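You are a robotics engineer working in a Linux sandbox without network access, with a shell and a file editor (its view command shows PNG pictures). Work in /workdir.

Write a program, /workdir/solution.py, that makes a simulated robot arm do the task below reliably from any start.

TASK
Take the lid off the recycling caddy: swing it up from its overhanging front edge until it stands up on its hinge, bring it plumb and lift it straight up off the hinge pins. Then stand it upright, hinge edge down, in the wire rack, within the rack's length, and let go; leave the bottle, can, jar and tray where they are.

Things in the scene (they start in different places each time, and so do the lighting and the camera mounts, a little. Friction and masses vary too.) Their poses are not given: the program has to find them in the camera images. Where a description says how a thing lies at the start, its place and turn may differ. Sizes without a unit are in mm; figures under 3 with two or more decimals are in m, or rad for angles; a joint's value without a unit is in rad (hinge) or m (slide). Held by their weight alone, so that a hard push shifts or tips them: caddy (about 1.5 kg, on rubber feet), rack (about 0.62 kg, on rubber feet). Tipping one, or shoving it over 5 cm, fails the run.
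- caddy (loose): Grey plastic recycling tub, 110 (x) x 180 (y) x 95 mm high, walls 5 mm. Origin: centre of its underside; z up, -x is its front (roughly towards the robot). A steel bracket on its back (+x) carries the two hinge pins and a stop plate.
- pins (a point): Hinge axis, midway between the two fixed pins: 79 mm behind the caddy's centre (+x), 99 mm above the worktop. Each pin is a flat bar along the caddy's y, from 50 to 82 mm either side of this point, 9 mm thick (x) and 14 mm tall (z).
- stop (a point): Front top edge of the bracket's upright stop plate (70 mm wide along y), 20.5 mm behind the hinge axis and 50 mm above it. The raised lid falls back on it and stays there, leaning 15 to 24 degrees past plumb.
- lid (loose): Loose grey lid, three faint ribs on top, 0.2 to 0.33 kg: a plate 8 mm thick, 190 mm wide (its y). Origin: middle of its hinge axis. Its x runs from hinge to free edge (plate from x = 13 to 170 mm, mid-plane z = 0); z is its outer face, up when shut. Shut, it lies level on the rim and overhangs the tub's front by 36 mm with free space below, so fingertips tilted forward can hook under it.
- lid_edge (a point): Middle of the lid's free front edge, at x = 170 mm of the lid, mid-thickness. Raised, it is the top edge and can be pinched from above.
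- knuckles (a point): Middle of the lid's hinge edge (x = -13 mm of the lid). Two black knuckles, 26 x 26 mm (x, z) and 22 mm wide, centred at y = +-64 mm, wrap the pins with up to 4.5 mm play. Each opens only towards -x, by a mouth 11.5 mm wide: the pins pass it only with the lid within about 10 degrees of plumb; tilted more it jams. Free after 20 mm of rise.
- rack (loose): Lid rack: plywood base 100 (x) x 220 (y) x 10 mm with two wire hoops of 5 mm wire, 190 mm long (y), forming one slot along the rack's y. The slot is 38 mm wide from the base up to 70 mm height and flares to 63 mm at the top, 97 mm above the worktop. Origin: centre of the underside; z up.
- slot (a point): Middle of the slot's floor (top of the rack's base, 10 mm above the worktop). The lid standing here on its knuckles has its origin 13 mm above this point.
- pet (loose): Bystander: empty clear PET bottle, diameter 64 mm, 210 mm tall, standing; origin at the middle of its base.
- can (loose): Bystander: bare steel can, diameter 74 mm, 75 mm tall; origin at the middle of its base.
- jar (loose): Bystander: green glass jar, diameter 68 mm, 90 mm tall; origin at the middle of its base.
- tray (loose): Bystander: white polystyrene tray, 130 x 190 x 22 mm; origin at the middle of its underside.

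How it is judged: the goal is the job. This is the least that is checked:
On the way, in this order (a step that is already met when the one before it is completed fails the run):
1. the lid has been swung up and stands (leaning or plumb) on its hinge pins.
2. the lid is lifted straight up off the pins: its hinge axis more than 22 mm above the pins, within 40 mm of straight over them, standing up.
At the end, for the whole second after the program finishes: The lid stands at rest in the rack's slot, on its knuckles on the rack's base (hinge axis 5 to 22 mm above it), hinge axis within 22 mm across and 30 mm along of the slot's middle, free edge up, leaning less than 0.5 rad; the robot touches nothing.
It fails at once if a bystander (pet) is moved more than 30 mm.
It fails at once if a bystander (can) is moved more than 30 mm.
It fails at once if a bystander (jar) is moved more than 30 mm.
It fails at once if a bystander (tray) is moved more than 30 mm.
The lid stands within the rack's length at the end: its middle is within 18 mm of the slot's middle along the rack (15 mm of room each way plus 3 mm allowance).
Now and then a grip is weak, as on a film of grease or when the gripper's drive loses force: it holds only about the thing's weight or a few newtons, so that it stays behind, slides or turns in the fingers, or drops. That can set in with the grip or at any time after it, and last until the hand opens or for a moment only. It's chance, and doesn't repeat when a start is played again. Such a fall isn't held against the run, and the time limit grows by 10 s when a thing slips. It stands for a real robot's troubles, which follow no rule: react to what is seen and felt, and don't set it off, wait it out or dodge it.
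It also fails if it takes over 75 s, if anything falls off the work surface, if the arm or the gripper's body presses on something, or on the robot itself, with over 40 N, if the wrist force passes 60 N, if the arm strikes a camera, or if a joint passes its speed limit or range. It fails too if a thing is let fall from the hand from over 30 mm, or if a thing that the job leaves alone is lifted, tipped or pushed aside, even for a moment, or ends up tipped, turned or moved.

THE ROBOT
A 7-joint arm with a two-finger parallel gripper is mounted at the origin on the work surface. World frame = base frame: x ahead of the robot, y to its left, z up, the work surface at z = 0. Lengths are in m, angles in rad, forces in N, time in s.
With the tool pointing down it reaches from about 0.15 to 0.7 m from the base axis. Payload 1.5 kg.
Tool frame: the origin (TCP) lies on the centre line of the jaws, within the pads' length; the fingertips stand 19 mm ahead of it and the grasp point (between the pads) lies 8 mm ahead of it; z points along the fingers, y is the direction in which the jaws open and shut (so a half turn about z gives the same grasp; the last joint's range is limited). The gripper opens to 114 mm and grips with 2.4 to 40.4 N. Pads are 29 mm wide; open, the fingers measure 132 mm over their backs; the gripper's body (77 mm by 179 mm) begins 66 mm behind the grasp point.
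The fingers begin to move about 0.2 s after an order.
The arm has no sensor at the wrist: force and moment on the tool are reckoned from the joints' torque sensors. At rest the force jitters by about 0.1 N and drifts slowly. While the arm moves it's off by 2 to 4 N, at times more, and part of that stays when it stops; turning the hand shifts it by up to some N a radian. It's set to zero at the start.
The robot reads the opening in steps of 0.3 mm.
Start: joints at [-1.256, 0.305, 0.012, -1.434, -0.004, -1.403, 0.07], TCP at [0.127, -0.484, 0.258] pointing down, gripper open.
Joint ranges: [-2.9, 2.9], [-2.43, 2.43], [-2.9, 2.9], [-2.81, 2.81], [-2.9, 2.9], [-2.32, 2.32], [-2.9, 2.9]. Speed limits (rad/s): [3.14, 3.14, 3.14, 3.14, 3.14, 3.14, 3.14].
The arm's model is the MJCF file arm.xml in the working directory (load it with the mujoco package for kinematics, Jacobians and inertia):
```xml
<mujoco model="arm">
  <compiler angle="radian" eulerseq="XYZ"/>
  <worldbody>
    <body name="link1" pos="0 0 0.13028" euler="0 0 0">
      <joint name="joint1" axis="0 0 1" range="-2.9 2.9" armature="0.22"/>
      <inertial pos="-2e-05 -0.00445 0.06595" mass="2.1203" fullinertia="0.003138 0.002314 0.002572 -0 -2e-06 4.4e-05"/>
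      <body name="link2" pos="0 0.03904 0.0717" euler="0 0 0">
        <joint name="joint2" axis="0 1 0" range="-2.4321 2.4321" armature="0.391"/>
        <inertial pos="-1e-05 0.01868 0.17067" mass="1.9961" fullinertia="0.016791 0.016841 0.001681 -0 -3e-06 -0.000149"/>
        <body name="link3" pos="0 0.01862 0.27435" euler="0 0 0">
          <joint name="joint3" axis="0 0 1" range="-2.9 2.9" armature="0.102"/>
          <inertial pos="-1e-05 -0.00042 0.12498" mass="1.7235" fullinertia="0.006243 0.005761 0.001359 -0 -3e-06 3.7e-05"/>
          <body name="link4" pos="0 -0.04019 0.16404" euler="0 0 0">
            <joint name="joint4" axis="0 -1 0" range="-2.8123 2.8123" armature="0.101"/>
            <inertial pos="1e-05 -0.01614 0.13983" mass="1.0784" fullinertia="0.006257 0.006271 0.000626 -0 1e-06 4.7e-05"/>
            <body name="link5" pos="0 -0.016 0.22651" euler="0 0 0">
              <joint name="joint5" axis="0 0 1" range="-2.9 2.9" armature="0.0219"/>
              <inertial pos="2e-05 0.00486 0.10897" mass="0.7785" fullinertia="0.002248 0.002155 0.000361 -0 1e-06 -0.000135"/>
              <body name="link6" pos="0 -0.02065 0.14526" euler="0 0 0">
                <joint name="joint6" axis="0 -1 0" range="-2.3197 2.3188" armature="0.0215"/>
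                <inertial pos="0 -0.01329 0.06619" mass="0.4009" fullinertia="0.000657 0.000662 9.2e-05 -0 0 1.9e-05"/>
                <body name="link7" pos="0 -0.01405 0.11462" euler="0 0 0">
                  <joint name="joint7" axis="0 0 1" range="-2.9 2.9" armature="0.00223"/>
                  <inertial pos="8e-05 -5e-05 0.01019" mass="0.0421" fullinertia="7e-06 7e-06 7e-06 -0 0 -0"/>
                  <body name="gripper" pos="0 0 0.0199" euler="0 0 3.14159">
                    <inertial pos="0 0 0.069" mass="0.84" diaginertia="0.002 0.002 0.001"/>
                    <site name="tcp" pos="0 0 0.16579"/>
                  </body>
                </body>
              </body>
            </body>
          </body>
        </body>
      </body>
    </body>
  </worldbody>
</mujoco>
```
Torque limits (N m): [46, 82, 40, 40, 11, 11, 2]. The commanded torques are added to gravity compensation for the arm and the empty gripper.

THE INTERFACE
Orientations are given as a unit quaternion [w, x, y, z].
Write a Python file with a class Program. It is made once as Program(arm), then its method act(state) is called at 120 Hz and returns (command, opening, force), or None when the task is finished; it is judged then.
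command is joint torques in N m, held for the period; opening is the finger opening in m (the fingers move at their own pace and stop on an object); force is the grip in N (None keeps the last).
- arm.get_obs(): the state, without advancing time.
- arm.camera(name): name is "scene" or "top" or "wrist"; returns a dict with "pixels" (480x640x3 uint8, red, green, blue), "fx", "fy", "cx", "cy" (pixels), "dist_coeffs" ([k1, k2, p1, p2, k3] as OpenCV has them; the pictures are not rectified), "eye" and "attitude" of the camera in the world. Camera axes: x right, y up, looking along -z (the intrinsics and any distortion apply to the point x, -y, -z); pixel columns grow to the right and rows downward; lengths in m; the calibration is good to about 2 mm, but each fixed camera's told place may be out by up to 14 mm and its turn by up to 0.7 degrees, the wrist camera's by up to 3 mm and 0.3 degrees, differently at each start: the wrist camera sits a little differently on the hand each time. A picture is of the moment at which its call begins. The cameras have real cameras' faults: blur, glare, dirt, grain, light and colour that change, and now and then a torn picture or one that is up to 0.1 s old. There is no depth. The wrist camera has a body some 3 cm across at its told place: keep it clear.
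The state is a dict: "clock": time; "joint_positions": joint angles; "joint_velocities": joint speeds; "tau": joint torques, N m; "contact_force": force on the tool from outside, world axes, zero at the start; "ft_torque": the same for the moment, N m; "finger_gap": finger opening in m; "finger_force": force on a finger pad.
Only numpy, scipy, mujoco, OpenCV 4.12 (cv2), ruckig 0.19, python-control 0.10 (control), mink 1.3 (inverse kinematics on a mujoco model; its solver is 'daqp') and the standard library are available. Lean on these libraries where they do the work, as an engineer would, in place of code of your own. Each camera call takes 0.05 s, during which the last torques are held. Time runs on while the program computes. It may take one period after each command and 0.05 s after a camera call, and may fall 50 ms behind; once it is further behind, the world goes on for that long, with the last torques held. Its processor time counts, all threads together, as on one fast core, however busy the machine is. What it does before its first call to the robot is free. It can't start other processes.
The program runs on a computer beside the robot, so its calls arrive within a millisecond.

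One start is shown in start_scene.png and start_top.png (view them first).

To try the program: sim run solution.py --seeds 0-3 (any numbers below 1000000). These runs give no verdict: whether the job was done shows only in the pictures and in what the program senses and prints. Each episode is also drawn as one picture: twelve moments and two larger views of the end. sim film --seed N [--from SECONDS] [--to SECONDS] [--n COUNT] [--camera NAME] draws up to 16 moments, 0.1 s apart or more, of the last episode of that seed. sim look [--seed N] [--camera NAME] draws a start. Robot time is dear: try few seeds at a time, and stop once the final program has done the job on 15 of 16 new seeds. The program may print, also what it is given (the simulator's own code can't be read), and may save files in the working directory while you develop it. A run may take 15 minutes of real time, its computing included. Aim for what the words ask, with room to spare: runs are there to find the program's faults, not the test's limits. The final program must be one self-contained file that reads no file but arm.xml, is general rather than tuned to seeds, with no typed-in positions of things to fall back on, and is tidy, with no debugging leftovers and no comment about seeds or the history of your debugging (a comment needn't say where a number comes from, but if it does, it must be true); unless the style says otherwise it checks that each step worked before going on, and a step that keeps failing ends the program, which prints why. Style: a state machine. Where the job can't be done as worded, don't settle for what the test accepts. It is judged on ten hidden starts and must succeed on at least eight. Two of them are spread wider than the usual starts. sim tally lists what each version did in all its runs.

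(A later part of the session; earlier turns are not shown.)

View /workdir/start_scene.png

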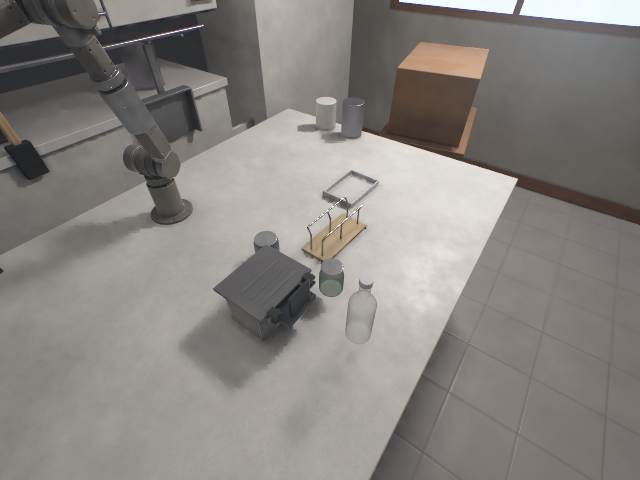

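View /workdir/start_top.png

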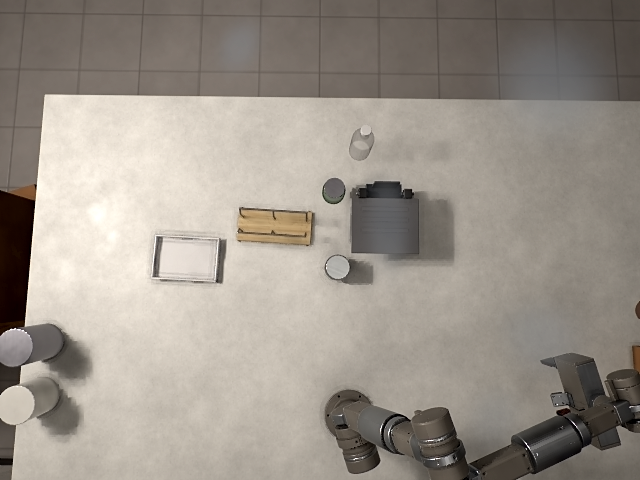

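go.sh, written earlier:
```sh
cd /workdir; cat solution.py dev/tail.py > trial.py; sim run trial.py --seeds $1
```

```bash
cd /workdir && sed -n 1,480p solution.py
```

```bash
cd /workdir && sed -n 480,1000p solution.py
```

```bash
cd /workdir && sim tally; cat dev/tail.py; cat dev/go.sh; ls . dev pics | head -150
```

```text
"""Take the lid off the recycling caddy and stand it in the wire rack.

The fixed cameras find the caddy and the rack roughly and the wrist camera measures them.
The open jaws straddle the lid's front edge, swing it up onto its stop, draw it plumb and
pinch it. The lid is lifted off the pins, carried over and lowered until it meets the rack.

Program is a state machine. Each state is a generator that yields once per control period
and returns the next state. Units are m, rad, N and s.
"""
from collections import Counter, namedtuple
from enum import Enum, auto
from itertools import product

import cv2
import mink
import mujoco
import numpy as np
from ruckig import InputParameter, Ruckig, Trajectory
from scipy.interpolate import BPoly, CubicSpline
from scipy.ndimage import uniform_filter1d
from scipy.optimize import least_squares
from scipy.spatial.transform import Rotation
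from scipy.special import expit

cv2.setNumThreads(1)

# The things.
PIN_HEIGHT = 0.099
LID_BACK, LID_FRONT = 0.013, 0.170      # the plate's edges, from the hinge axis
LID_CENTRE = (LID_BACK + LID_FRONT) / 2
LID_WIDTH, LID_THICK = 0.190, 0.008
LID_WEIGHT = 2.6                        # middle of its range
KNUCKLE = 0.013                         # from the hinge axis to the knuckles' feet
KNUCKLE_WIDTH, KNUCKLE_OFFSET = 0.022, 0.064
RACK_FLOOR, RACK_TOP = 0.010, 0.097
RAIL_HEIGHT, RAIL_OFFSET = 0.095, 0.034

# The robot.
PERIOD = 1 / 120
FINGERTIP = 0.019                       # ahead of the TCP
FULL_GAP = 0.114
SHOULDER = np.array([0.0, 0.0, 0.202])
WRIST_TO_TCP = 0.300
EASY_REACH = 0.785                      # shoulder to wrist, with the elbow still well bent

# The plan.
LOW_VIEW, HIGH_VIEW = (0.285, 0.036), (0.335, 0.010)    # TCP height and sideways offset
HOOK_TILT, HOOK_ROLL = np.radians(35), np.radians(13)
HOOK_GAP, HOOK_DEPTH, HOOK_CLEARANCE = 0.085, 0.030, 0.010
SWING_ANGLE, SWING_TILT, SWING_GAP = np.radians(96), np.radians(8), 0.030
STOP_LEAN = np.radians(24)              # the most the lid leans on its stop
GRIP_DEPTH, GRIP_FORCE, RELEASE_GAP = 0.048, 35.0, 0.055
LIFT = 0.038
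OVERSHOOT = 0.014                       # how far past its expected height to feel for a support
SEATED = RACK_FLOOR + KNUCKLE           # heights of the lid's hinge axis
CARRY_HEIGHT = RACK_TOP + KNUCKLE + 0.040
SLIP_ALLOWED, OFF_CENTRE_ALLOWED = 0.012, 0.010
PIN_SEARCH = 0.0015 * np.array([0, 1, -1, 2, -2, 3, -3, 4, -4])     # offsets across the pins
TOUCH_FORCE, BUMP_FORCE = 6.0, 10.0
MAX_TRIES = 4
LAST_RESEAT = 56.0                      # latest time at which reseating the lid may begin


class Failure(Exception):
    """The job cannot go on; the message says why."""


# ---------------------------------------------------------------------------- geometry

def steps(low, high, step):
    return np.arange(low, high + step / 2, step)


def rotation(axis, angle):
    return Rotation.from_euler(axis, angle).as_matrix()


class Place(namedtuple("Place", "x y yaw")):
    """An upright frame on the worktop."""

    @property
    def skew(self):
        """Bearing from the robot, less the frame's own heading."""
        return np.arctan2(self.y, self.x) - self.yaw

    def point(self, ahead=0.0, left=0.0, z=0.0):
        c, s = np.cos(self.yaw), np.sin(self.yaw)
        return np.array([self.x + c * ahead - s * left, self.y + s * ahead + c * left, z])

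    def frame(self, z):
        return self.point(z=z), rotation("z", self.yaw)

    def moved(self, ahead=0.0, left=0.0):
        return Place(*self.point(ahead, left)[:2], self.yaw)


class Pose(namedtuple("Pose", "x y z yaw tilt roll spin")):
    """A hand pose whose numbers can be interpolated.

    With all angles zero the hand points down with its camera on the far side. Tilt swings
    the fingers ahead along the heading yaw, roll swings them to its left, and spin turns
    the hand about its own axis.
    """

    @property
    def position(self):
        return np.array(self[:3])

    @property
    def axes(self):
        lean = Rotation.from_euler("ZYX", [self.yaw, -self.tilt, self.roll + np.pi])
        return lean.as_matrix() @ rotation("z", self.spin)

    @property
    def stretch(self):
        return np.linalg.norm(self.position - WRIST_TO_TCP * self.axes[:, 2] - SHOULDER)

    def shifted(self, offset):
        return Pose(*(self.position + offset), *self[3:])

    def towards(self, other, share):
        return Pose(*(np.array(self) + share * (np.array(other) - np.array(self))))


OVERVIEW = Pose(0.40, 0.0, 0.45, 0.0, 0.3, 0.0, 0.0)    # a wide view for the wrist camera


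def within_reach(pose_at_tilt, most):
    """The least tilted of a family of poses that the arm reaches with ease."""
    for tilt in np.linspace(0.0, most, 11):
        pose = pose_at_tilt(tilt)
        if pose.stretch <= EASY_REACH:
            break
    return pose


def bezier(*poses):
    curve = BPoly(np.array(poses)[:, None], [0.0, 1.0])
    return lambda share: Pose(*curve(share))


def view_pose(place, spin, vantage):
    """Pose from which the wrist camera sees a place, clear of the fingers."""
    height, offset = vantage

    def tilted(tilt):
        point = place.point(-0.15 * np.tan(tilt), offset * np.sign(spin), height)
        return Pose(*point, place.yaw, tilt, 0.0, spin)
    return within_reach(tilted, 0.4)


def swing_pose(hinge, grasp, share):
    """Pose and jaw gap, part way through the swing, with the lid's edge on the lower pad."""
    angle = share * SWING_ANGLE
    tilt = HOOK_TILT + share * (SWING_TILT - HOOK_TILT)
    gap = np.interp(share, [0.1, 0.8], [HOOK_GAP, SWING_GAP])
    edge = (LID_FRONT * np.array([-np.cos(angle), np.sin(angle)])
            - LID_THICK / 2 * np.array([np.sin(angle), np.cos(angle)]))
    ahead, up = (edge + gap / 2 * np.array([np.cos(tilt), np.sin(tilt)])
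                 + (HOOK_DEPTH - FINGERTIP) * np.array([np.sin(tilt), -np.cos(tilt)]))
    point = hinge.point(ahead, 0.0, PIN_HEIGHT + up)
    # A caddy that faces the robot squarely would put hand and forearm in line, where the
    # wrist is singular. Rolling the hand in the plane of its pads avoids that.
    hook_roll = np.sign(grasp.spin) * np.interp(abs(hinge.skew), [0.0, 0.45], [HOOK_ROLL, 0.0])
    roll = hook_roll + share ** 2 * (grasp.roll - hook_roll)
    return Pose(*point, hinge.yaw, tilt, roll, grasp.spin), gap


class Grasp(namedtuple("Grasp", "spin roll")):
    """How the hand sits on the lid's free edge. Roll, in the lid's plane, buys reach."""

    def pose(self, place, height, tilt=0.0):
        """Hand pose that holds the lid's hinge axis at a height over a place."""
        arm = LID_FRONT - GRIP_DEPTH + FINGERTIP * np.cos(self.roll)
        point = place.point(-arm * np.sin(tilt), 0.0, height + arm * np.cos(tilt))
        return Pose(*point, place.yaw, tilt, self.roll, self.spin)

    def carry_pose(self, place, height):
        return within_reach(lambda tilt: self.pose(place, height, tilt), 0.2)

    def cage_pose(self, place, height, lean):
        """Pose at which the open jaws stand either side of the lid, leaning or plumb."""
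        behind = place.moved(0.4 * LID_FRONT * np.sin(lean))
        return self.pose(behind, height)._replace(tilt=SWING_TILT * max(lean, 0) / STOP_LEAN)

    def lid_frame(self, hand_position, hand_axes):
        """Origin and axes of the lid, if it sits in the hand as planned."""
        planned = self.pose(Place(0.0, 0.0, 0.0), 0.0)
        axes = hand_axes @ planned.axes.T
        return hand_position - axes @ planned.position, axes


def choose_grasp(hinge, slot):
    """The least rolled grasp that reaches pins and rack, spun to spare the last joint."""
    def cost(roll):
        grasp = Grasp(0.0, roll)
        stretch = max(grasp.pose(hinge, PIN_HEIGHT + LIFT).stretch,
                      grasp.pose(slot, CARRY_HEIGHT, 0.1).stretch)
        return max(stretch, EASY_REACH) + 0.005 * abs(roll)
    roll = min(np.radians(np.arange(-20, 21, 2)), key=cost)
    return Grasp(-np.copysign(np.pi / 2, hinge.skew), roll)


# ---------------------------------------------------------------------------- vision

class View:
    """A picture and the camera that took it."""

    def __init__(self, shot):
        self.log_rgb = np.log(shot["pixels"].astype(np.float32) + 12.0)
        self.mixes = {}
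        self.focal = np.array([shot["fx"], shot["fy"]])
        self.centre = np.array([shot["cx"], shot["cy"]])
        self.distortion = np.asarray(shot["dist_coeffs"], float)
        self.eye = np.asarray(shot["eye"], float)
        self.axes = Rotation.from_quat(np.roll(shot["attitude"], -1)).as_matrix() * [1, -1, -1]

    def project(self, points):
        """Pixel (column, row) of world points."""
        local = (points - self.eye) @ self.axes
        depth = np.maximum(local[..., 2], 1e-3)
        x, y = np.clip(local[..., 0] / depth, -2, 2), np.clip(local[..., 1] / depth, -2, 2)
        k1, k2, p1, p2, k3 = self.distortion
        r2 = x * x + y * y
        radial = 1 + r2 * (k1 + r2 * (k2 + r2 * k3))
        return np.stack([x * radial + 2 * p1 * x * y + p2 * (r2 + 2 * x * x),
                         y * radial + 2 * p2 * x * y + p1 * (r2 + 2 * y * y)],
                        -1) * self.focal + self.centre

    def sample(self, colour, pixels):
        """A mix of the log colour channels at a 2-D array of pixel positions."""
        if colour not in self.mixes:
            self.mixes[colour] = cv2.GaussianBlur(self.log_rgb @ np.float32(colour), (0, 0), 0.8)
        return cv2.remap(self.mixes[colour], np.float32(pixels), None, cv2.INTER_LINEAR,
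                         borderMode=cv2.BORDER_REPLICATE)


# A level rectangle, seen in a mix of the log colour channels, with a patch that stands out
# in that mix (the patch: its offset ahead and its half sizes). The rack's base is yellower
# than all round it. The lid can be lighter or darker than its shadow; its bracket is black.
Plate = namedtuple("Plate", "name half height colour contrast signed patch")
DARKNESS = (-1 / 3, -1 / 3, -1 / 3)
SHUT_LID = Plate("lid", ((LID_FRONT - LID_BACK) / 2, LID_WIDTH / 2), PIN_HEIGHT + LID_THICK / 2,
                 DARKNESS, 0.07, False, (0.092, 0.010, 0.065))
RACK_BASE = Plate("rack", (0.050, 0.110), RACK_FLOOR,
                  (0.6, 0.4, -1.0), 0.06, True, (0.0, 0.045, 0.105))


def search_plate(view, plate, middle, span, cell):
    """Best match of a plate's outline within a span of a point: (score up to 1, place)."""
    n = int((span + 2 * max(plate.half)) / cell)
    axis = np.arange(-n, n + 1) * cell
    x, y = np.meshgrid(axis + middle[0], axis + middle[1], indexing="ij")
    plan = view.sample(plate.colour, view.project(np.stack([x, y, 0 * x + plate.height], -1)))
    radius = np.hypot(x, y)
    allowed = np.uint8((np.hypot(x - middle[0], y - middle[1]) < span)
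                       & (radius > 0.25) & (radius < 0.80) & (x > 0.2))
    a, b, patch_at, patch_a, patch_b = (round(size / cell) for size in plate.half + plate.patch)
    best = (-np.inf, None)
    for yaw in np.radians(np.arange(-35, 36, 2.0)):
        turn = cv2.getRotationMatrix2D((n, n), -np.degrees(yaw), 1)
        image = cv2.warpAffine(plan, turn, plan.shape, borderMode=cv2.BORDER_REPLICATE)
        sides, clutter = [], 0.0
        for k, half, piece, length in ((0, a, (7, 1), (2 * b - 1, 1)),
                                       (1, b, (1, 7), (1, 2 * a - 1))):
            step = cv2.blur(np.roll(image, -1, k) - np.roll(image, 1, k), piece) / plate.contrast
            step /= np.abs(step) + 1
            if not plate.signed:
                step = np.abs(step)
                clutter += cv2.blur(step, (2 * b - 7, 2 * a - 7)) / 4
            step = cv2.blur(step, length)
            sides += [np.roll(step, half, k), np.roll(-step if plate.signed else step, -half, k)]
        patch = np.roll(cv2.blur(image, (2 * patch_b + 1, 2 * patch_a + 1)), -patch_at, 0)
        stands_out = (patch - cv2.blur(image, (4 * b, 4 * a))) / (2 * plate.contrast)
        score = (2 * np.mean(sides, 0) + np.min(sides, 0)) / 3 - clutter
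        score *= np.clip(stands_out, 0, 1) * cv2.warpAffine(allowed, turn, plan.shape)
        i, j = np.unravel_index(score.argmax(), score.shape)
        if score[i, j] > best[0]:
            best = (float(score[i, j]), Place(*middle[:2], yaw).moved(axis[i], axis[j]))
    return best


def fit_shut_lid(view, place):
    """Fit the lid's outline to the picture's edges; None if too little of it fits."""
    plate, pieces, per_piece = SHUT_LID, 10, 8
    for window in (0.010, 0.006, 0.004):
        across = steps(-window, window, 0.0004)
        rows, offsets = [], []
        for k, sign in ((0, -1), (0, 1), (1, -1), (1, 1)):
            along = np.linspace(-0.92, 0.92, pieces * per_piece) * plate.half[1 - k]
            local = np.zeros((len(along), len(across), 3))
            local[..., k], local[..., 1 - k] = sign * (plate.half[k] + across), along[:, None]
            points = local @ rotation("z", place.yaw).T + place.point(z=plate.height)
            profiles = view.sample(plate.colour, view.project(points))
            slopes = np.gradient(profiles.reshape(pieces, per_piece, -1).mean(1), axis=1)
            offsets += list(across[np.abs(slopes).argmax(1)])
            for t in along.reshape(pieces, -1).mean(1):
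                rows.append([sign, 0, -sign * t, plate.half[0]] if k == 0 else
                            [0, sign, sign * t, plate.half[1]])
        rows, offsets = np.array(rows), np.array(offsets)
        # The unknowns: shift ahead, shift left, turn, and a small change of scale.
        fit = least_squares(lambda p: np.r_[rows @ p - offsets, 0.05 * p[3]], np.zeros(4),
                            loss="cauchy", f_scale=0.0007, x_scale=[1, 1, 10, 10])
        place = place.moved(*fit.x[:2])._replace(yaw=place.yaw + fit.x[2])
    support = np.mean(np.abs(fit.fun[:-1]) < 0.0015)
    return place if support > 0.65 else None


def fit_rack(view, place):
    """Fit a patch of wood crossed by two rails to the picture; None if it fits poorly."""
    origin, axes = place.frame(RACK_FLOOR)
    ahead, left = np.meshgrid(steps(-0.085, 0.085, 0.002), steps(-0.145, 0.145, 0.0025))
    floor = origin + ahead[..., None] * axes[:, 0] + left[..., None] * axes[:, 1]
    wood = view.sample(RACK_BASE.colour, view.project(floor)).ravel()
    floor = floor.reshape(-1, 3)
    # Where each line of sight passes the height of the rails.
    upper = view.eye + (floor - view.eye) * (view.eye[2] - RAIL_HEIGHT) / (view.eye[2] - RACK_FLOOR)

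    def misfit(unknowns):
        origin, axes = Place(*unknowns[:3]).frame(0.0)
        inside = expit((RACK_BASE.half - np.abs((floor - origin) @ axes)[:, :2]) / 0.0012).prod(1)
        rail = np.exp(-((np.abs((upper - origin) @ axes[:, 0]) - RAIL_OFFSET) / 0.003) ** 2)
        return unknowns[3] + unknowns[4] * inside * (1 - unknowns[5] * rail) - wood

    fit = least_squares(misfit, [*place, np.median(wood), 2 * wood.std(), 0.5],
                        x_scale=[0.01, 0.01, 0.1, 0.1, 0.1, 1.0], xtol=1e-4, max_nfev=30)
    explained = 1 - fit.fun.var() / (wood.var() + 1e-9)
    return Place(*fit.x[:3]) if explained > 0.5 and fit.x[4] > 0 else None


Stance = namedtuple("Stance", "score across along rise lean")
LID_SEEN, KNUCKLES_SEEN = 0.22, 0.05    # least scores of true matches
ABOVE_FINGERS, ABOVE_PALM = 270, 410    # rows of the wrist picture that the hand leaves clear


def match_upright_lid(view, frame, last_row, across=0.0, along=0.0, rise=0.0, lean=0.0):
    """The stance whose outline best meets the picture's edges, out of a grid of them.

    The frame is that of a plumb lid: origin on its hinge axis, x across it and z up it.
    The outline is the silhouette or, since the lid's faces turn to mirrors when seen at a
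    grazing angle, the rim of its top edge alone, whichever matches better.
    """
    grid = np.stack(np.meshgrid(across, along, rise, lean), -1).reshape(-1, 4)
    origin = frame[0] + grid[:, :3] @ frame[1].T
    axes = frame[1] @ rotation("y", grid[:, 3:])
    box = np.array([[-LID_THICK / 2, -LID_WIDTH / 2, LID_BACK],
                    [LID_THICK / 2, LID_WIDTH / 2, LID_FRONT]])
    eye = np.einsum("ni,nij->nj", view.eye - origin, axes)
    faces_eye = (eye < box[0], eye > box[1])
    total, weights = np.zeros((2, 2, len(grid)))
    # The long edges' last few millimetres count separately, so that a match needs real corners.
    stretches = [(k, 0.1, 0.9) for k in range(3)] + [(1, 0.012, 0.045), (1, 0.955, 0.988)]
    for (k, first, last), end_i, end_j in product(stretches, (0, 1), (0, 1)):
        i, j = (k + 1) % 3, (k + 2) % 3
        on_rim = (2, 1) in ((i, end_i), (j, end_j))
        on_silhouette = faces_eye[end_i][:, i] != faces_eye[end_j][:, j]
        used = np.flatnonzero(on_silhouette | on_rim)
        if not used.size:
            continue
        edge = np.zeros((14, 3))
        edge[:, k] = box[0, k] + np.linspace(first, last, len(edge)) * (box[1, k] - box[0, k])
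        edge[:, i], edge[:, j] = box[end_i, i], box[end_j, j]
        pixels = view.project(origin[used, None] + edge @ axes[used].transpose(0, 2, 1))
        run = pixels[:, -1:] - pixels[:, :1]
        length = np.linalg.norm(run, axis=-1, keepdims=True) + 1e-6
        normal = run[..., ::-1] * [1, -1] / length
        far, near, other_near, other_far = (view.sample(DARKNESS, pixels + reach * normal)
                                            for reach in (3.5, 1.5, -1.5, -3.5))
        # An outline is a step that stays up, unlike a wire, a rib or the grain of the wood.
        sharp, broad = near - other_near, far - other_far
        step = np.minimum(np.abs(sharp), np.abs(broad)) * (sharp * broad > 0)
        seen = np.all((pixels > 2) & (pixels < [637, last_row]), -1)
        strength = (seen * np.log(step / (step + 0.25) + 0.03)).sum(1) / np.maximum(seen.sum(1), 1)
        weight = np.minimum(length[:, 0, 0] / 8, 1.0) * np.minimum(seen.sum(1) / 4, 1.0)
        weight = np.array([weight * on_silhouette[used], weight * on_rim])
        total[:, used] += weight * strength
        weights[:, used] += weight
    # The geometric mean of the edges' strengths, cut down if fewer than five are in view.
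    score = np.exp(total / np.maximum(weights, 1e-6)) * np.minimum(weights / 5, 1.0) ** 3
    return Stance(score.max(), *grid[score.max(0).argmax()])


def find_knuckles(view, slot):
    """The pair of black knuckles on the rack's base: (contrast, offset along the slot)."""
    step = 0.001
    along, across = steps(-0.16, 0.16, step), steps(-KNUCKLE, KNUCKLE, step)
    origin, axes = slot.frame(SEATED + KNUCKLE / 2)
    points = origin + along[:, None, None] * axes[:, 1] + across[:, None] * axes[:, 0]
    profile = view.sample(DARKNESS, view.project(points)).mean(1)
    width, apart = round(KNUCKLE_WIDTH / step), round(KNUCKLE_OFFSET / step)
    dark = uniform_filter1d(profile, width)
    dark -= np.maximum(np.roll(dark, width), np.roll(dark, -width))
    pair = np.minimum(np.roll(dark, apart), np.roll(dark, -apart))
    best = np.argmax(np.where(np.abs(along) < 0.06, pair, -np.inf))
    return pair[best], along[best]


# ---------------------------------------------------------------------------- arm control

class Kinematics:
    """Inverse kinematics and dynamics from the arm's model."""

    def __init__(self):
        self.model = mujoco.MjModel.from_xml_path("arm.xml")
        self.model.opt.gravity[:] = 0.0         # the robot compensates gravity itself
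        self.model.jnt_range[:] += [0.08, -0.08]
        self.model.jnt_range[3, 1] = -0.15      # keeps the elbow from passing straight
        self.data = mujoco.MjData(self.model)
        self.config = mink.Configuration(self.model)
        self.hand = mink.FrameTask("tcp", "site", 1.0, 0.4, lm_damping=0.5)
        self.elbow = mink.PostureTask(self.model, [0, 0, 0.01, 0, 0.005, 0, 0])
        self.elbow.set_target(np.zeros(7))
        self.limits = [mink.ConfigurationLimit(self.model)]

    def solve(self, pose, seed):
        """Joint angles near a seed that put the hand at a pose."""
        self.config.update(seed)
        self.hand.set_target(mink.SE3.from_rotation_and_translation(
            mink.SO3.from_matrix(pose.axes), pose.position))
        for _ in range(40):
            step = mink.solve_ik(self.config, [self.hand, self.elbow], 1.0, "daqp",
                                 damping=1e-5, limits=self.limits)
            self.config.integrate_inplace(step, 1.0)
            if np.abs(step).max() < 2e-4:
                break
        error = self.hand.compute_error(self.config)
        if np.linalg.norm(error[:3]) > 0.003 or np.linalg.norm(error[3:]) > 0.02:
            raise Failure(f"the arm cannot reach {pose.position.round(3)}")
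        return self.config.q.copy()

    def hand_frame(self, q):
        self.data.qpos[:] = q
        mujoco.mj_kinematics(self.model, self.data)
        return self.data.site_xpos[0].copy(), self.data.site_xmat[0].reshape(3, 3).copy()

    def torque(self, q, velocity, acceleration, load):
        """Torque that drives a motion and carries a weight at the TCP."""
        self.data.qpos[:], self.data.qvel[:] = q, velocity
        mujoco.mj_forward(self.model, self.data)
        inertial, jacobian = np.zeros(7), np.zeros((3, 7))
        mujoco.mj_mulM(self.model, self.data, inertial, acceleration)
        mujoco.mj_jacSite(self.model, self.data, jacobian, None, 0)
        return inertial + self.data.qfrc_bias + load * jacobian[2]


class Robot:
    """Joint servo, gripper and cameras. Methods that take time are generators."""

    STIFFNESS = np.array([700, 1400, 400, 500, 80, 80, 10.0])
    DAMPING = np.array([26, 45, 12, 13, 2.4, 2.4, 0.22])
    DRY_FRICTION = np.array([0.9, 3.6, 0.9, 1.3, 0.3, 0.28, 0.06])
    VISCOUS_FRICTION = np.array([1.0, 1.8, 1.0, 1.5, 0.7, 0.7, 0.16])
    SPEED_SCALE = np.array([1.015, 1.014, 1.02, 1.025, 1.095, 1.10, 1.19])  # true / reported
    BLEND_RATE, INTEGRAL_RATE = 4.0, 3.0
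    MAX_TORQUE = np.array([46, 82, 40, 40, 11, 11, 2.0])
    MAX_SPEED = np.array([1.1, 1.1, 1.1, 1.3, 1.6, 1.6, 2.0])

    def __init__(self, arm):
        self.arm = arm
        self.kinematics = Kinematics()
        self.sensed = self.pose = self.q = self.motor_q = None
        self.motor_velocity = np.zeros(7)
        self.velocity, self.acceleration, self.integral = np.zeros((3, 7))
        self.force, self.slow_force = np.zeros((2, 3))      # contact force, smoothed two ways
        self.opening = FULL_GAP
        self.load = 0.0
        self.yielding = False                   # no integral action: contacts can guide the hand
        self.parked = False
        self.camera_error = np.zeros(3)         # of the wrist camera's told place, in the hand

    @property
    def clock(self):
        return self.sensed["clock"]

    @property
    def gap(self):
        return self.sensed["finger_gap"]

    def hand_frame(self):
        return self.kinematics.hand_frame(self.sensed["joint_positions"])
```

```text
        return self.kinematics.hand_frame(self.sensed["joint_positions"])

    def sense(self, state):
        self.sensed = state
        if self.q is None:
            self.q, self.motor_q = np.array([state["joint_positions"]] * 2)
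            position, axes = self.hand_frame()
            self.pose = Pose(*position, np.arctan2(axes[1, 0], axes[0, 0]), 0.0, 0.0, 0.0)
        # The angles include the gears' backlash, and a stiff servo on them rattles.
        # It acts on the integrated motor speeds instead, drawn slowly towards the angles.
        velocity = self.SPEED_SCALE * state["joint_velocities"]
        self.motor_q += PERIOD * (velocity + self.motor_velocity) / 2
        self.motor_q += PERIOD * self.BLEND_RATE * (state["joint_positions"] - self.motor_q)
        self.motor_velocity = velocity
        self.force += 0.12 * (state["contact_force"] - self.force)
        self.slow_force += 0.02 * (self.force - self.slow_force)

    def command(self):
        torque = self.kinematics.torque(self.q, self.velocity, self.acceleration, self.load)
        if not self.parked:
            spring = self.STIFFNESS * (self.q - self.motor_q)
            if self.yielding:
                self.integral *= 0.95
            else:
                self.integral = np.clip(self.integral + self.INTEGRAL_RATE * PERIOD * spring,
                                        -1.2 * self.DRY_FRICTION, 1.2 * self.DRY_FRICTION)
            torque += (spring + self.integral
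                       + self.DAMPING * (self.velocity - self.motor_velocity)
                       + self.DRY_FRICTION * np.tanh(self.velocity / 0.008)
                       + self.VISCOUS_FRICTION * self.velocity)
        return np.clip(torque, -self.MAX_TORQUE, self.MAX_TORQUE), self.opening, GRIP_FORCE

    def wait(self, duration):
        end = self.clock + duration
        while self.clock < end:
            yield

    def look(self, camera, interpret):
        """Take a picture and interpret it, while friction alone holds the arm still."""
        self.parked = True
        yield from self.wait(0.12)
        view = View(self.arm.camera(camera))
        if camera == "wrist":
            view.eye = view.eye - self.hand_frame()[1] @ self.camera_error
        result = interpret(view)
        yield
        self.parked = False
        return result

    def set_gap(self, opening):
        """Move the fingers and wait until they arrive or stop on something."""
        self.opening = opening
        if abs(self.gap - opening) < 0.001:
            return
        yield from self.wait(0.3)
        last = np.inf
        while abs(self.gap - last) > 0.0005:
            last = self.gap
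            yield from self.wait(0.1)

    def move(self, goal, speed=0.45, stop=None):
        start = self.pose
        return (yield from self.follow(lambda share: start.towards(goal, share), speed, stop))

    def follow(self, path, speed, stop=None, on_the_way=None):
        """Move along path(0..1). Return False if stop() or a bump cut the move short."""
        probe = np.array([path(share) for share in np.linspace(0, 1, 9)])
        stride = np.diff(probe, axis=0) * (len(probe) - 1)
        length, turn = np.linalg.norm(stride[:, :3], axis=1).max(), np.abs(stride[:, 3:]).max()
        shares = np.linspace(0, 1, 4 + int(length / 0.03 + turn / 0.25))
        knots = [self.q]
        for share in shares[1:]:
            knots.append(self.kinematics.solve(path(share), knots[-1]))
            yield
        spline = CubicSpline(shares, knots)

        slope = np.abs(spline(np.linspace(0, 1, 50), 1)).max(0)
        rate = min(speed / max(length, 1e-4), (self.MAX_SPEED / np.maximum(slope, 1e-4)).min(), 4)
        order, timing = InputParameter(1), Trajectory(1)
        order.current_position, order.target_position = [0.0], [1.0]
        order.max_velocity, order.max_acceleration = [rate], [2.5 * rate]
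        order.max_jerk = [12 * rate]
        Ruckig(1).calculate(order, timing)

        start, arrived = self.clock, True
        while self.clock - start < timing.duration:
            (share,), (pace,), (push,) = timing.at_time(self.clock - start)
            self.pose, self.q = path(share), spline(share)
            self.velocity = spline(share, 1) * pace
            self.acceleration = spline(share, 1) * push + spline(share, 2) * pace ** 2
            if on_the_way:
                on_the_way(share)
            yield
            if (stop and stop()) or np.linalg.norm(self.force - self.slow_force) > BUMP_FORCE:
                arrived = False
                break
        else:
            self.pose, self.q = path(1.0), knots[-1]
        self.velocity, self.acceleration = np.zeros((2, 7))
        return arrived

    def travel(self, goal, speed=0.45):
        """A move that should meet nothing."""
        if not (yield from self.move(goal, speed)):
            raise Failure(f"the hand bumped into something at {self.pose.position.round(3)}")


# ---------------------------------------------------------------------------- the job

class State(Enum):
    SURVEY = auto()         # rough places from the fixed cameras
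    FIND_RACK = auto()
    FIND_LID = auto()
    SWING = auto()          # swing the shut lid up onto its stop
    CAGE = auto()           # bring the open jaws down round a standing lid
    GRIP = auto()           # draw it plumb and pinch it
    LIFT = auto()
    PUT_BACK = auto()       # after a slip
    CARRY = auto()
    LOWER = auto()
    RELEASE = auto()
    CHECK_RACK = auto()
    CHECK_CADDY = auto()    # look for a lost lid on its pins
    DONE = auto()


# Where the lid stands: place and height of its hinge axis, and its lean.
Stand = namedtuple("Stand", "place height lean")


class Program:
    def __init__(self, arm):
        self.robot = Robot(arm)
        self.tries = Counter()
        self.guesses = {RACK_BASE: [], SHUT_LID: []}
        self.hinge = self.slot = self.grasp = self.stand = None
        self.slot_seen_with = None              # the hand's axes when the rack was measured
        self.gripped = None                     # the lid's stance in the hand when pinched
        self.slip = 0.0                         # how far it has slid out since
        self.seated = False                     # whether it was set down on the rack's base
        self.ruled_out = set()                  # checks that found no lid
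        self.state = self.step = None
        self.enter(State.SURVEY)

    def act(self, sensed):
        self.robot.sense(sensed)
        try:
            while self.state is not State.DONE:
                try:
                    next(self.step)
                    return self.robot.command()
                except StopIteration as finished:
                    self.enter(finished.value)
            print("The lid stands in the rack.")
        except Failure as failure:
            print(f"Stopped in {self.state.name}: {failure}.")
        return None

    def enter(self, state):
        self.state = state
        self.tries[state] += 1
        if self.tries[state] > MAX_TRIES:
            raise Failure(f"this step has already been tried {MAX_TRIES} times")
        if state is not State.DONE:
            self.step = getattr(self, state.name.lower())()

    def retry(self, reason, state):
        print(f"{self.state.name}: {reason}; going to {state.name}.")
        return state

    # ---- seeing and feeling

    def spot(self, camera, plates):
        """Add one camera's idea of where the plates lie to the guesses."""
        def interpret(view):
            for plate in plates:
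                score, place = search_plate(view, plate, (0.45, 0.0), 0.5, 0.005)
                if score > 0.25:
                    self.guesses[plate].append(place)
        yield from self.robot.look(camera, interpret)

    def next_guess(self, plate):
        if not self.guesses[plate]:
            yield from self.robot.travel(OVERVIEW)
            yield from self.spot("wrist", [plate])
        if not self.guesses[plate]:
            raise Failure(f"no camera shows the {plate.name}")
        return self.guesses[plate].pop(0)

    def measure(self, plate, guess, spin, vantage=LOW_VIEW, pictures=3):
        """Look down on a plate near a guessed place; its place, or None if it is not there."""
        def interpret(view):
            score, place = search_plate(view, plate, guess, 0.12, 0.0025)
            if plate is RACK_BASE:
                return fit_rack(view, place)
            return fit_shut_lid(view, place) if score > 0.15 else None

        for _ in range(pictures):
            yield from self.robot.travel(view_pose(guess, spin, vantage))
            yield from self.robot.wait(0.15)
            place = yield from self.robot.look("wrist", interpret)
            if place is not None:
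                if np.hypot(place.x - guess.x, place.y - guess.y) < 0.035:
                    return place
                guess = place
        return None

    def see_lid(self, match):
        """The stance that match() finds in the wrist picture; a poor picture is retaken."""
        stance = yield from self.robot.look("wrist", match)
        if stance.score < LID_SEEN:
            stance = max(stance, (yield from self.robot.look("wrist", match)))
        return stance

    def match_in_hand(self, view, **grid):
        frame = self.grasp.lid_frame(*self.robot.hand_frame())
        return match_upright_lid(view, frame, ABOVE_FINGERS, **grid)

    def update_slip(self):
        """Highlights on the lid's rounded end mimic small slips, so "unmoved" is favoured."""
        def match(view):
            unmoved, best = (
                self.match_in_hand(view, across=self.gripped.across + steps(-0.001, 0.001, 0.00025),
                                   along=self.gripped.along, rise=rise)
                for rise in (steps(-0.001, 0.001, 0.001) - self.slip,
                             steps(-GRIP_DEPTH, OVERSHOOT, 0.001)))
            return unmoved if unmoved.score > 0.7 * best.score else best
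        self.slip = -(yield from self.see_lid(match)).rise

    def target(self):
        """Where the hand must go for the lid, as it was gripped, to be centred in the rack."""
        return self.slot.moved(0.0, -self.gripped.along if self.gripped.score > LID_SEEN else 0.0)

    def holding(self):
        return abs(self.robot.gap - LID_THICK) < 0.004

    def rise_freely(self, goal):
        """Rise to a goal, or stop and return False as soon as the lid catches.

        The hand's lag behind its path shows a catch sooner than the force estimate does,
        well before the pull could tip the caddy.
        """
        robot, start, trail = self.robot, self.robot.pose.z, []

        def caught():
            z = robot.pose.z
            lag = z - robot.hand_frame()[0][2]
            if z > start + 0.002:
                trail.append((z, lag))
            least = min((then for height, then in trail if height > z - 0.003), default=lag)
            return lag - least > 0.0015

        robot.yielding = True
        free = yield from robot.move(goal, 0.035, caught)
        robot.yielding = False
        return free

    def set_down(self):
        """Lower the lid until it meets something. A weak grip slides down it instead."""
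        robot, calm, (place, height, _) = self.robot, self.robot.force[2], self.stand
        yield from robot.move(self.grasp.pose(place, height - OVERSHOOT), 0.025,
                              lambda: robot.force[2] - calm > TOUCH_FORCE or not self.holding())

    def height_above_stand(self):
        """How much higher the hand is than it would be with an unslipped lid on its stand."""
        return self.robot.hand_frame()[0][2] - self.grasp.pose(*self.stand[:2]).z

    def let_go(self, gap=RELEASE_GAP):
        self.robot.load = 0.0
        yield from self.robot.set_gap(max(gap, self.robot.opening))
        if self.robot.gap < gap - 0.01:
            raise Failure("the gripper does not open")

    def withdraw(self, place):
        """Let go, rise straight past the lid's top edge and look down on a place."""
        robot = self.robot
        yield from self.let_go()
        pose, top = robot.pose, self.stand.height + LID_FRONT + FINGERTIP + 0.025
        if pose.z < top:
            yield from robot.travel(within_reach(
                lambda tilt: pose._replace(z=top, tilt=pose.tilt + tilt), 0.2), 0.2)
        yield from robot.travel(view_pose(place, self.grasp.spin, HIGH_VIEW))
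        yield from self.let_go(FULL_GAP)

    def check_of_stand(self):
        return State.CHECK_CADDY if self.stand.height == PIN_HEIGHT else State.CHECK_RACK

    def next_check(self):
        """The nearer of the places where a lost lid may still be."""
        def distance(check):
            place = self.slot if check is State.CHECK_RACK else self.hinge
            return np.linalg.norm(place.point() - self.robot.pose.position)
        checks = {State.CHECK_RACK, State.CHECK_CADDY} - self.ruled_out
        if not checks:
            raise Failure("the lid is found neither on its pins nor in the rack, "
                          "and this program cannot pick up a fallen lid")
        return min(checks, key=distance)

    # ---- the states

    def survey(self):
        for camera in ("top", "scene"):
            yield from self.spot(camera, list(self.guesses))
        return State.FIND_RACK

    def find_rack(self):
        guess = yield from self.next_guess(RACK_BASE)
        self.slot = yield from self.measure(RACK_BASE, guess, -np.copysign(np.pi / 2, guess.y))
        self.slot_seen_with = self.robot.hand_frame()[1]
        if self.slot is None:
            return self.retry("no rack seen there", State.FIND_RACK)
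        return State.FIND_LID

    def find_lid(self):
        """Measure the shut lid twice, half a turn apart, which shows the camera's error."""
        guess = yield from self.next_guess(SHUT_LID)
        spin = np.copysign(np.pi / 2, guess.y)
        first = yield from self.measure(SHUT_LID, guess, spin)
        second = first and (yield from self.measure(SHUT_LID, first, -spin))
        if second is None:
            return self.retry("no shut lid seen there", State.FIND_LID)
        if np.abs(np.subtract(first, second) / [0.016, 0.016, 0.03]).max() > 1:
            self.guesses[SHUT_LID].insert(0, second)
            return self.retry("the two views disagree", State.FIND_LID)
        middle = Place(*np.mean([first, second], 0))
        error = (second.point() - middle.point()) @ self.robot.hand_frame()[1]
        self.robot.camera_error = error
        self.slot = Place(*(self.slot.point() - self.slot_seen_with @ error)[:2], self.slot.yaw)
        self.hinge = middle.moved(LID_CENTRE)
        self.grasp = choose_grasp(self.hinge, self.slot)
        return State.SWING

    def swing(self):
        robot = self.robot
        hooked, robot.opening = swing_pose(self.hinge, self.grasp, 0.0)
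        below = hooked.shifted(HOOK_CLEARANCE * np.sign(self.grasp.spin) * hooked.axes[:, 1])
        yield from robot.travel(below.shifted(-0.09 * below.axes[:, 2]))
        yield from robot.travel(below, 0.12)
        yield from robot.travel(hooked, 0.05)

        def path(share):
            return swing_pose(self.hinge, self.grasp, share)[0]

        def narrow_jaws(share):
            robot.opening = swing_pose(self.hinge, self.grasp, share)[1]

        if not (yield from robot.follow(path, 0.13, on_the_way=narrow_jaws)):
            raise Failure("something blocks the lid's swing")
        yield from self.let_go(FULL_GAP)        # the far finger lowers the lid onto its stop
        self.stand = Stand(self.hinge, PIN_HEIGHT, STOP_LEAN)
        yield from robot.travel(self.grasp.cage_pose(*self.stand), 0.1)
        stance = yield from self.see_lid(lambda view: match_upright_lid(
            view, self.hinge.frame(PIN_HEIGHT), ABOVE_PALM, along=steps(-0.009, 0.009, 0.001),
            rise=[-0.003, 0.0, 0.003], lean=steps(0.15, 0.5, 0.004)))
        if stance.score < LID_SEEN:
            return self.retry("the lid is not seen standing", State.CHECK_CADDY)
        return State.GRIP

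    def cage(self):
        cage = self.grasp.cage_pose(*self.stand)
        above = cage._replace(z=HIGH_VIEW[0])
        yield from self.robot.travel(
            within_reach(lambda tilt: above._replace(tilt=above.tilt + tilt), 0.2))
        yield from self.robot.travel(cage, 0.12)
        return State.GRIP

    def grip(self):
        robot = self.robot
        yield from robot.travel(self.grasp.pose(self.stand.place, self.stand.height), 0.06)
        yield from robot.set_gap(0.0)
        if not self.holding():
            self.ruled_out.add(self.check_of_stand())
            return self.retry("the jaws did not shut on the lid", self.next_check())
        self.ruled_out.clear()
        self.slip, self.seated = 0.0, False
        self.gripped = yield from self.see_lid(lambda view: self.match_in_hand(
            view, across=steps(-0.004, 0.004, 0.00025), along=steps(-0.015, 0.015, 0.00025)))
        return State.LIFT

    def lift(self):
        """Straight up. While the knuckles catch, step across the pins to find their mouths."""
        robot, (start, height, _) = self.robot, self.stand
        robot.load = LID_WEIGHT
        for offset in PIN_SEARCH:
            place = start.moved(offset)
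            if offset:
                print(f"LIFT: the lid is caught; trying {1000 * offset:+.1f} mm across.")
                yield from robot.travel(self.grasp.pose(place, height + 0.0005), 0.03)
                yield from robot.wait(0.2)
            if (yield from self.rise_freely(self.grasp.pose(place, height + LIFT))):
                break
        else:
            yield from robot.travel(self.grasp.pose(start, height), 0.03)
            raise Failure("the lid does not come free")
        self.stand = Stand(place, height, 0.0)
        if not self.holding():
            return self.retry("the lid left the fingers", self.next_check())
        yield from self.update_slip()
        if self.slip > SLIP_ALLOWED:
            return self.retry(f"the lid slipped {1000 * self.slip:.0f} mm", State.PUT_BACK)
        return State.CARRY if height == PIN_HEIGHT else State.LOWER

    def put_back(self):
        yield from self.set_down()
        yield from self.update_slip()
        if self.holding() and self.height_above_stand() - self.slip > 0.012:
            return self.retry("the lid will not go back down", State.LIFT)
        yield from self.let_go()
        return State.GRIP

    def carry(self):
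        """Forward off the caddy's stop plate, then across on the robot's side of things."""
        robot, height = self.robot, CARRY_HEIGHT + self.slip
        guides = (self.hinge.moved(-0.045), self.hinge.moved(-0.09),
                  self.target().moved(-0.08), self.target())
        path = bezier(robot.pose, *(self.grasp.carry_pose(place, height) for place in guides))
        arrived = yield from robot.follow(path, 0.45, lambda: not self.holding())
        if not self.holding():
            return self.retry("the lid dropped", self.next_check())
        if not arrived:
            raise Failure("the lid bumped into something")
        return State.LOWER

    def lower(self):
        robot = self.robot
        self.stand = Stand(self.target(), SEATED, 0.0)
        yield from self.update_slip()
        over = robot.pose
        yield from robot.move(self.grasp.pose(self.target(), SEATED + self.slip + 0.012), 0.15,
                              lambda: not self.holding())
        yield from self.set_down()
        if not self.holding():
            return self.retry("the lid dropped", self.next_check())
        if self.height_above_stand() > GRIP_DEPTH:         # more than any slip explains
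            yield from robot.travel(over, 0.1)
            return self.retry("the lid met something above the slot's floor", State.LOWER)
        self.seated = True
        return State.RELEASE

    def release(self):
        yield from self.let_go()
        return State.CHECK_RACK

    def check_rack(self):
        yield from self.withdraw(self.slot)
        for _ in range(2):
            contrast, roughly = yield from self.robot.look(
                "wrist", lambda view: find_knuckles(view, self.slot))
            if contrast > KNUCKLES_SEEN:
                break
        stance = yield from self.see_lid(lambda view: match_upright_lid(
            view, self.slot.frame(SEATED), ABOVE_PALM,
            along=roughly + steps(-0.012, 0.012, 0.001), lean=steps(-0.42, 0.42, 0.006)))
        seen = contrast > KNUCKLES_SEEN and stance.score > LID_SEEN
        if not self.seated:
            fault = "the lid may have fallen into the rack"
        elif not seen:
            raise Failure("the lid was set down in the rack, but the camera cannot confirm it")
        elif abs(stance.along) > OFF_CENTRE_ALLOWED:
            fault = f"the lid stands {1000 * abs(stance.along):.0f} mm off centre"
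        else:
            return State.DONE
        if self.robot.clock > LAST_RESEAT:
            raise Failure(f"{fault}, and there is no time left to reseat it")
        along, lean = (stance.along, stance.lean) if seen else (0.0, 0.0)
        self.stand = Stand(self.slot.moved(0.0, along), SEATED, lean)
        return self.retry(fault, State.CAGE)

    def check_caddy(self):
        """On its pins, the lid is either shut or on its stop, where the jaws feel for it."""
        middle = self.hinge.moved(-LID_CENTRE)
        yield from self.withdraw(middle)
        shut = yield from self.measure(SHUT_LID, middle, self.grasp.spin, HIGH_VIEW, 2)
        if shut is not None and np.hypot(shut.x - middle.x, shut.y - middle.y) < 0.015:
            return self.retry("the lid is shut", State.SWING)
        self.stand = Stand(self.hinge, PIN_HEIGHT, STOP_LEAN)
        return self.retry("the lid is not shut", State.CAGE)
```

```text
versions 1-5: 8 runs
version 6, trial.py: 1 runs, on seeds 6; peak wrist force 6 N, highest fall 0 mm, largest shift of a thing to be left alone 0 mm
version 7, trial.py: 1 runs, on seeds 8; peak wrist force 8 N, highest fall 0 mm, largest shift of a thing to be left alone 0 mm
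version 8, trial.py: 1 runs, on seeds 9; peak wrist force 12 N, highest fall 1 mm, largest shift of a thing to be left alone 0 mm
version 9, trial.py: 2 runs, on seeds 9-10; peak wrist force 10 N, highest fall 0 mm, largest shift of a thing to be left alone 0 mm
version 10, trial.py: 1 runs, on seeds 11; peak wrist force 3 N, highest fall 25 mm, largest shift of a thing to be left alone 0 mm
version 11, trial.py: 1 runs, on seeds 12; peak wrist force 5 N, highest fall 12 mm, largest shift of a thing to be left alone 0 mm
version 12, trial.py: 8 runs, on seeds 13-20; peak wrist force 9 N, highest fall 0 mm, largest shift of a thing to be left alone 0 mm
version 13, trial.py: 1 runs, on seeds 23; peak wrist force 8 N, highest fall 0 mm, largest shift of a thing to be left alone 0 mm
version 14, trial.py: 1 runs, on seeds 47; peak wrist force 7 N, highest fall 0 mm, largest shift of a thing to be left alone 0 mm
version 15, solution.py: 8 runs, on seeds 5100-5107; peak wrist force 11 N, highest fall 0 mm, largest shift of a thing to be left alone 0 mm
version 16, solution.py as it stands: 9 runs, on seeds 5101,7200-7207; peak wrist force 10 N, highest fall 0 mm, largest shift of a thing to be left alone 0 mm
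version 17, trial.py: 1 runs, on seeds 7200; peak wrist force 5 N, highest fall 0 mm, largest shift of a thing to be left alone 0 mm

# ======== development logging ========
import pickle, time as _time
_Base = Program
class _Arm:
    def __init__(s, arm, prog): s.arm, s.prog = arm, prog
    def camera(s, name):
        r = s.arm.camera(name); p = s.prog
        p.shots.append((name, p.state.name, p.robot.sensed, r)); return r
class Program(_Base):
    def __init__(s, arm):
        s.shots, s.log = [], []; s.real = arm
        super().__init__(_Arm(arm, s))
    def enter(s, state):
        if s.log: print('%.2f -> %s' % (s.robot.clock, state.name))
        super().enter(state)
    def act(s, st):
        r = super().act(st); R = s.robot
        s.log.append((st, R.q.copy(), s.state.name, R.force.copy(), R.opening, None if r is None else r[0]))
        if r is None:
            for c in ('wrist', 'scene'): s.shots.append((c, 'END', st, s.real.camera(c)))
            name = 'dev/run_%d.pkl' % (_time.time() * 10); print(name)
            t = lambda x: x and tuple(x)
            pickle.dump((s.log, s.shots, t(s.hinge), t(s.slot), t(s.grasp)), open(name, 'wb'))
        return r
cd /workdir; cat solution.py dev/tail.py > trial.py; sim run trial.py --seeds $1
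.:
arm.xml
dev
pics
solution.py
start_scene.png
start_top.png
trial.py

dev:
coarse.py
coarse2.py
fault1.py
fault2.py
fault3.py
fault4.py
fault5.py
go.sh
kin.py
lifts.py
looks
match.py
p1_1799216320.pkl
probe1_tail.py
refit.py
run_17992167786.pkl
run_17992170263.pkl
run_17992173682.pkl
run_17992173692.pkl
run_17992173705.pkl
run_17992173725.pkl
run_17992176323.pkl
run_17992177478.pkl
run_17992177993.pkl
run_17992180757.pkl
run_17992181901.pkl
run_17992183729.pkl
run_17992183730.pkl
run_17992183744.pkl
run_17992183754.pkl
run_17992184191.pkl
run_17992184204.pkl
run_17992184219.pkl
run_17992184235.pkl
run_17992187739.pkl
run_17992190378.pkl
run_17992197067.pkl
servo.py
show.py
sing.py
stress.py
tab.sh
tail.py

pics:
film_10_8.png
film_11_9.png
film_13_10.png
film_13_9.png
film_14_11.png
film_15_12.png
film_23_13.png
film_23_14.png
film_23_15.png
film_23_16.png
film_23_17.png
film_23_18.png
film_23_19.png
film_23_20.png
film_24_23.png
film_25_47.png
film_2_11.png
film_33_5100.png
film_33_5101.png
film_33_5102.png
film_33_5103.png
film_33_5104.png
film_33_5105.png
film_33_5106.png
film_33_5107.png
film_34_5101.png
film_3_0.png
film_42_7200.png
film_42_7201.png
film_42_7202.png
film_42_7203.png
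film_42_7204.png
film_42_7205.png
film_42_7206.png
film_42_7207.png
film_43_7200.png
film_4_0.png
film_8_1.png
film_8_2.png
film_8_3.png
film_8_4.png
film_9_6.png
look_1.png
look_10.png
look_11.png
look_12.png
look_13.png
look_14.png
look_2.png
look_3.png
look_4.png
look_5.png
look_6.png
look_7.png
look_8.png
look_9.png
```

View /workdir/pics/film_42_7200.png

```bash
cd /workdir && cat dev/show.py dev/lifts.py dev/fault3.py; python - <<'E'
import pickle
log,shots,h,s,g=pickle.load(open('dev/run_17992197067.pkl','rb'))
print(h,s,g)
for i,x in enumerate(shots): print(i,x[0],x[1],round(x[2]['clock'],2))
E
```

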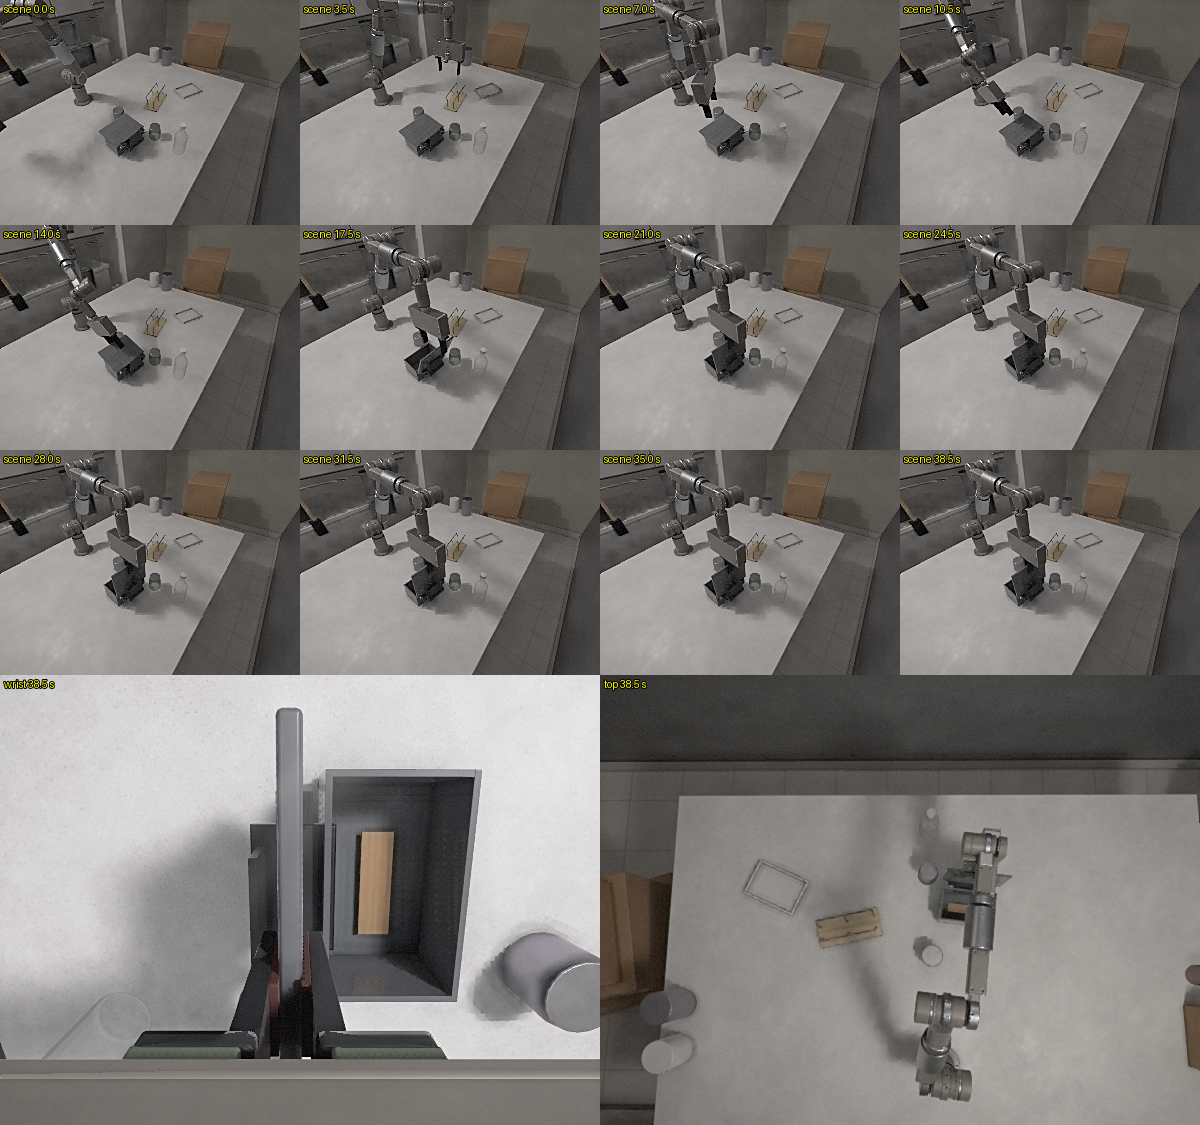

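```text
import sys;sys.path.insert(0,'.')
from solution import *
import pickle,glob
import matplotlib;matplotlib.use('Agg');import matplotlib.pyplot as P
f=sys.argv[1] if len(sys.argv)>1 else sorted(glob.glob('dev/run_*'))[-1]
log,shots,h,sl,g=pickle.load(open(f,'rb'))
im=[]
for c,s,st,r in shots:
    if c=='top':continue
    i=r['pixels'][...,::-1].copy();cv2.putText(i,'%s %.1f'%(s,st['clock']),(5,470),0,.7,(0,255,255),2);im.append(i)
while len(im)%4:im.append(im[0]*0)
cv2.imwrite('/tmp/m.png',cv2.resize(np.vstack([np.hstack(im[i:i+4]) for i in range(0,len(im),4)]),None,fx=.75,fy=.75,interpolation=cv2.INTER_AREA))
K=Kinematics();t=np.array([l[0]['clock'] for l in log]);G=lambda k:np.array([l[0][k] for l in log])
pa=np.array([K.hand_frame(l[0]['joint_positions'])[0] for l in log]);pd=np.array([K.hand_frame(l[1])[0] for l in log])
f,ax=P.subplots(5,1,figsize=(18,13),sharex=True)
ax[0].plot(t,1e3*(np.array([l[1] for l in log])-G('joint_positions')));ax[0].legend(list('1234567'));ax[1].plot(t,1e3*(pa-pd));ax[2].plot(t,[l[3] for l in log]);ax[3].plot(t,pa[:,2],t,G('finger_gap'));ax[4].plot(t,G('finger_force'))
for i in range(1,len(log)):
    if log[i][2]!=log[i-1][2]:
        for a in ax:a.axvline(t[i],c='k',lw=.5)
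        ax[3].text(t[i],.05,log[i][2],rotation=90)
for a in ax:a.grid()
P.tight_layout();P.savefig('/tmp/p.png')
import sys;sys.path.insert(0,'.')
from solution import *
import pickle,glob,itertools
import matplotlib;matplotlib.use('Agg');import matplotlib.pyplot as P
K=Kinematics();f,ax=P.subplots(3,1,figsize=(16,14))
for fn in sys.argv[1:]:
    log=pickle.load(open(fn,'rb'))[0]
    for k,g in itertools.groupby(log,lambda l:l[2]):
        if k!='LIFT':continue
        g=list(g);pa=np.array([K.hand_frame(l[0]['joint_positions'])[0] for l in g]);pd=np.array([K.hand_frame(l[1])[0] for l in g]);F=np.array([l[3] for l in g])
        r=1e3*(pd[:,2]-pd[0,2]);lag=1e3*(pd-pa)[:,2]
        ax[0].plot(r,lag-lag[0],label=fn[-10:-4]);ax[1].plot(r,F[:,2]-F[0,2]);ax[2].plot(r,1e3*(pa[:,2]-pa[0,2]))
ax[0].legend(ncol=4);[a.grid() for a in ax];ax[2].set_xlim(0,15);ax[2].set_ylim(0,15);P.tight_layout();P.savefig('/tmp/p.png')

# ======== experiment: map the offsets at which the knuckles pass the pins ========
_Logged = Program
class Program(_Logged):
    def lift(s):
        R = s.robot; R.load = LID_WEIGHT; res = []
        for o in (0, 1, -1, 2, -2, 3, -3, 1.5, -1.5, 2.5, -2.5):
            p = s.hinge.moved(o * 1e-3)
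            yield from R.travel(s.grasp.pose(p, PIN_HEIGHT + 0.0005), 0.03); yield from R.wait(0.2)
            free = yield from s.rise_freely(s.grasp.pose(p, PIN_HEIGHT + 0.012))
            res.append((o, free))
            if free: yield from R.travel(s.grasp.pose(p, PIN_HEIGHT + 0.002), 0.03)
        print(sorted(res))
        yield from R.travel(s.grasp.pose(s.hinge.moved(-0.004), PIN_HEIGHT + 0.0005), 0.03); yield from R.wait(0.2)
        s.stand = s.stand._replace(place=s.hinge.moved(-0.004))
        return (yield from super().lift())
(np.float64(0.6045599008824197), np.float64(-0.10516526465646421), np.float64(-0.12473638289376487)) (np.float64(0.46120905562687303), np.float64(0.3079386498752594), np.float64(0.20854521304927892)) (np.float64(1.5707963267948966), np.float64(0.0))
0 top SURVEY 0.12
1 scene SURVEY 0.4
2 wrist FIND_RACK 4.09
3 wrist FIND_LID 6.08
4 wrist FIND_LID 8.83
5 wrist SWING 18.31
6 wrist GRIP 21.05
7 wrist LIFT 22.97
8 wrist LOWER 25.61
9 wrist CHECK_RACK 31.87
10 wrist CHECK_RACK 32.05
11 wrist CHECK_RACK 32.23
12 wrist END 32.29
13 scene END 32.29
```

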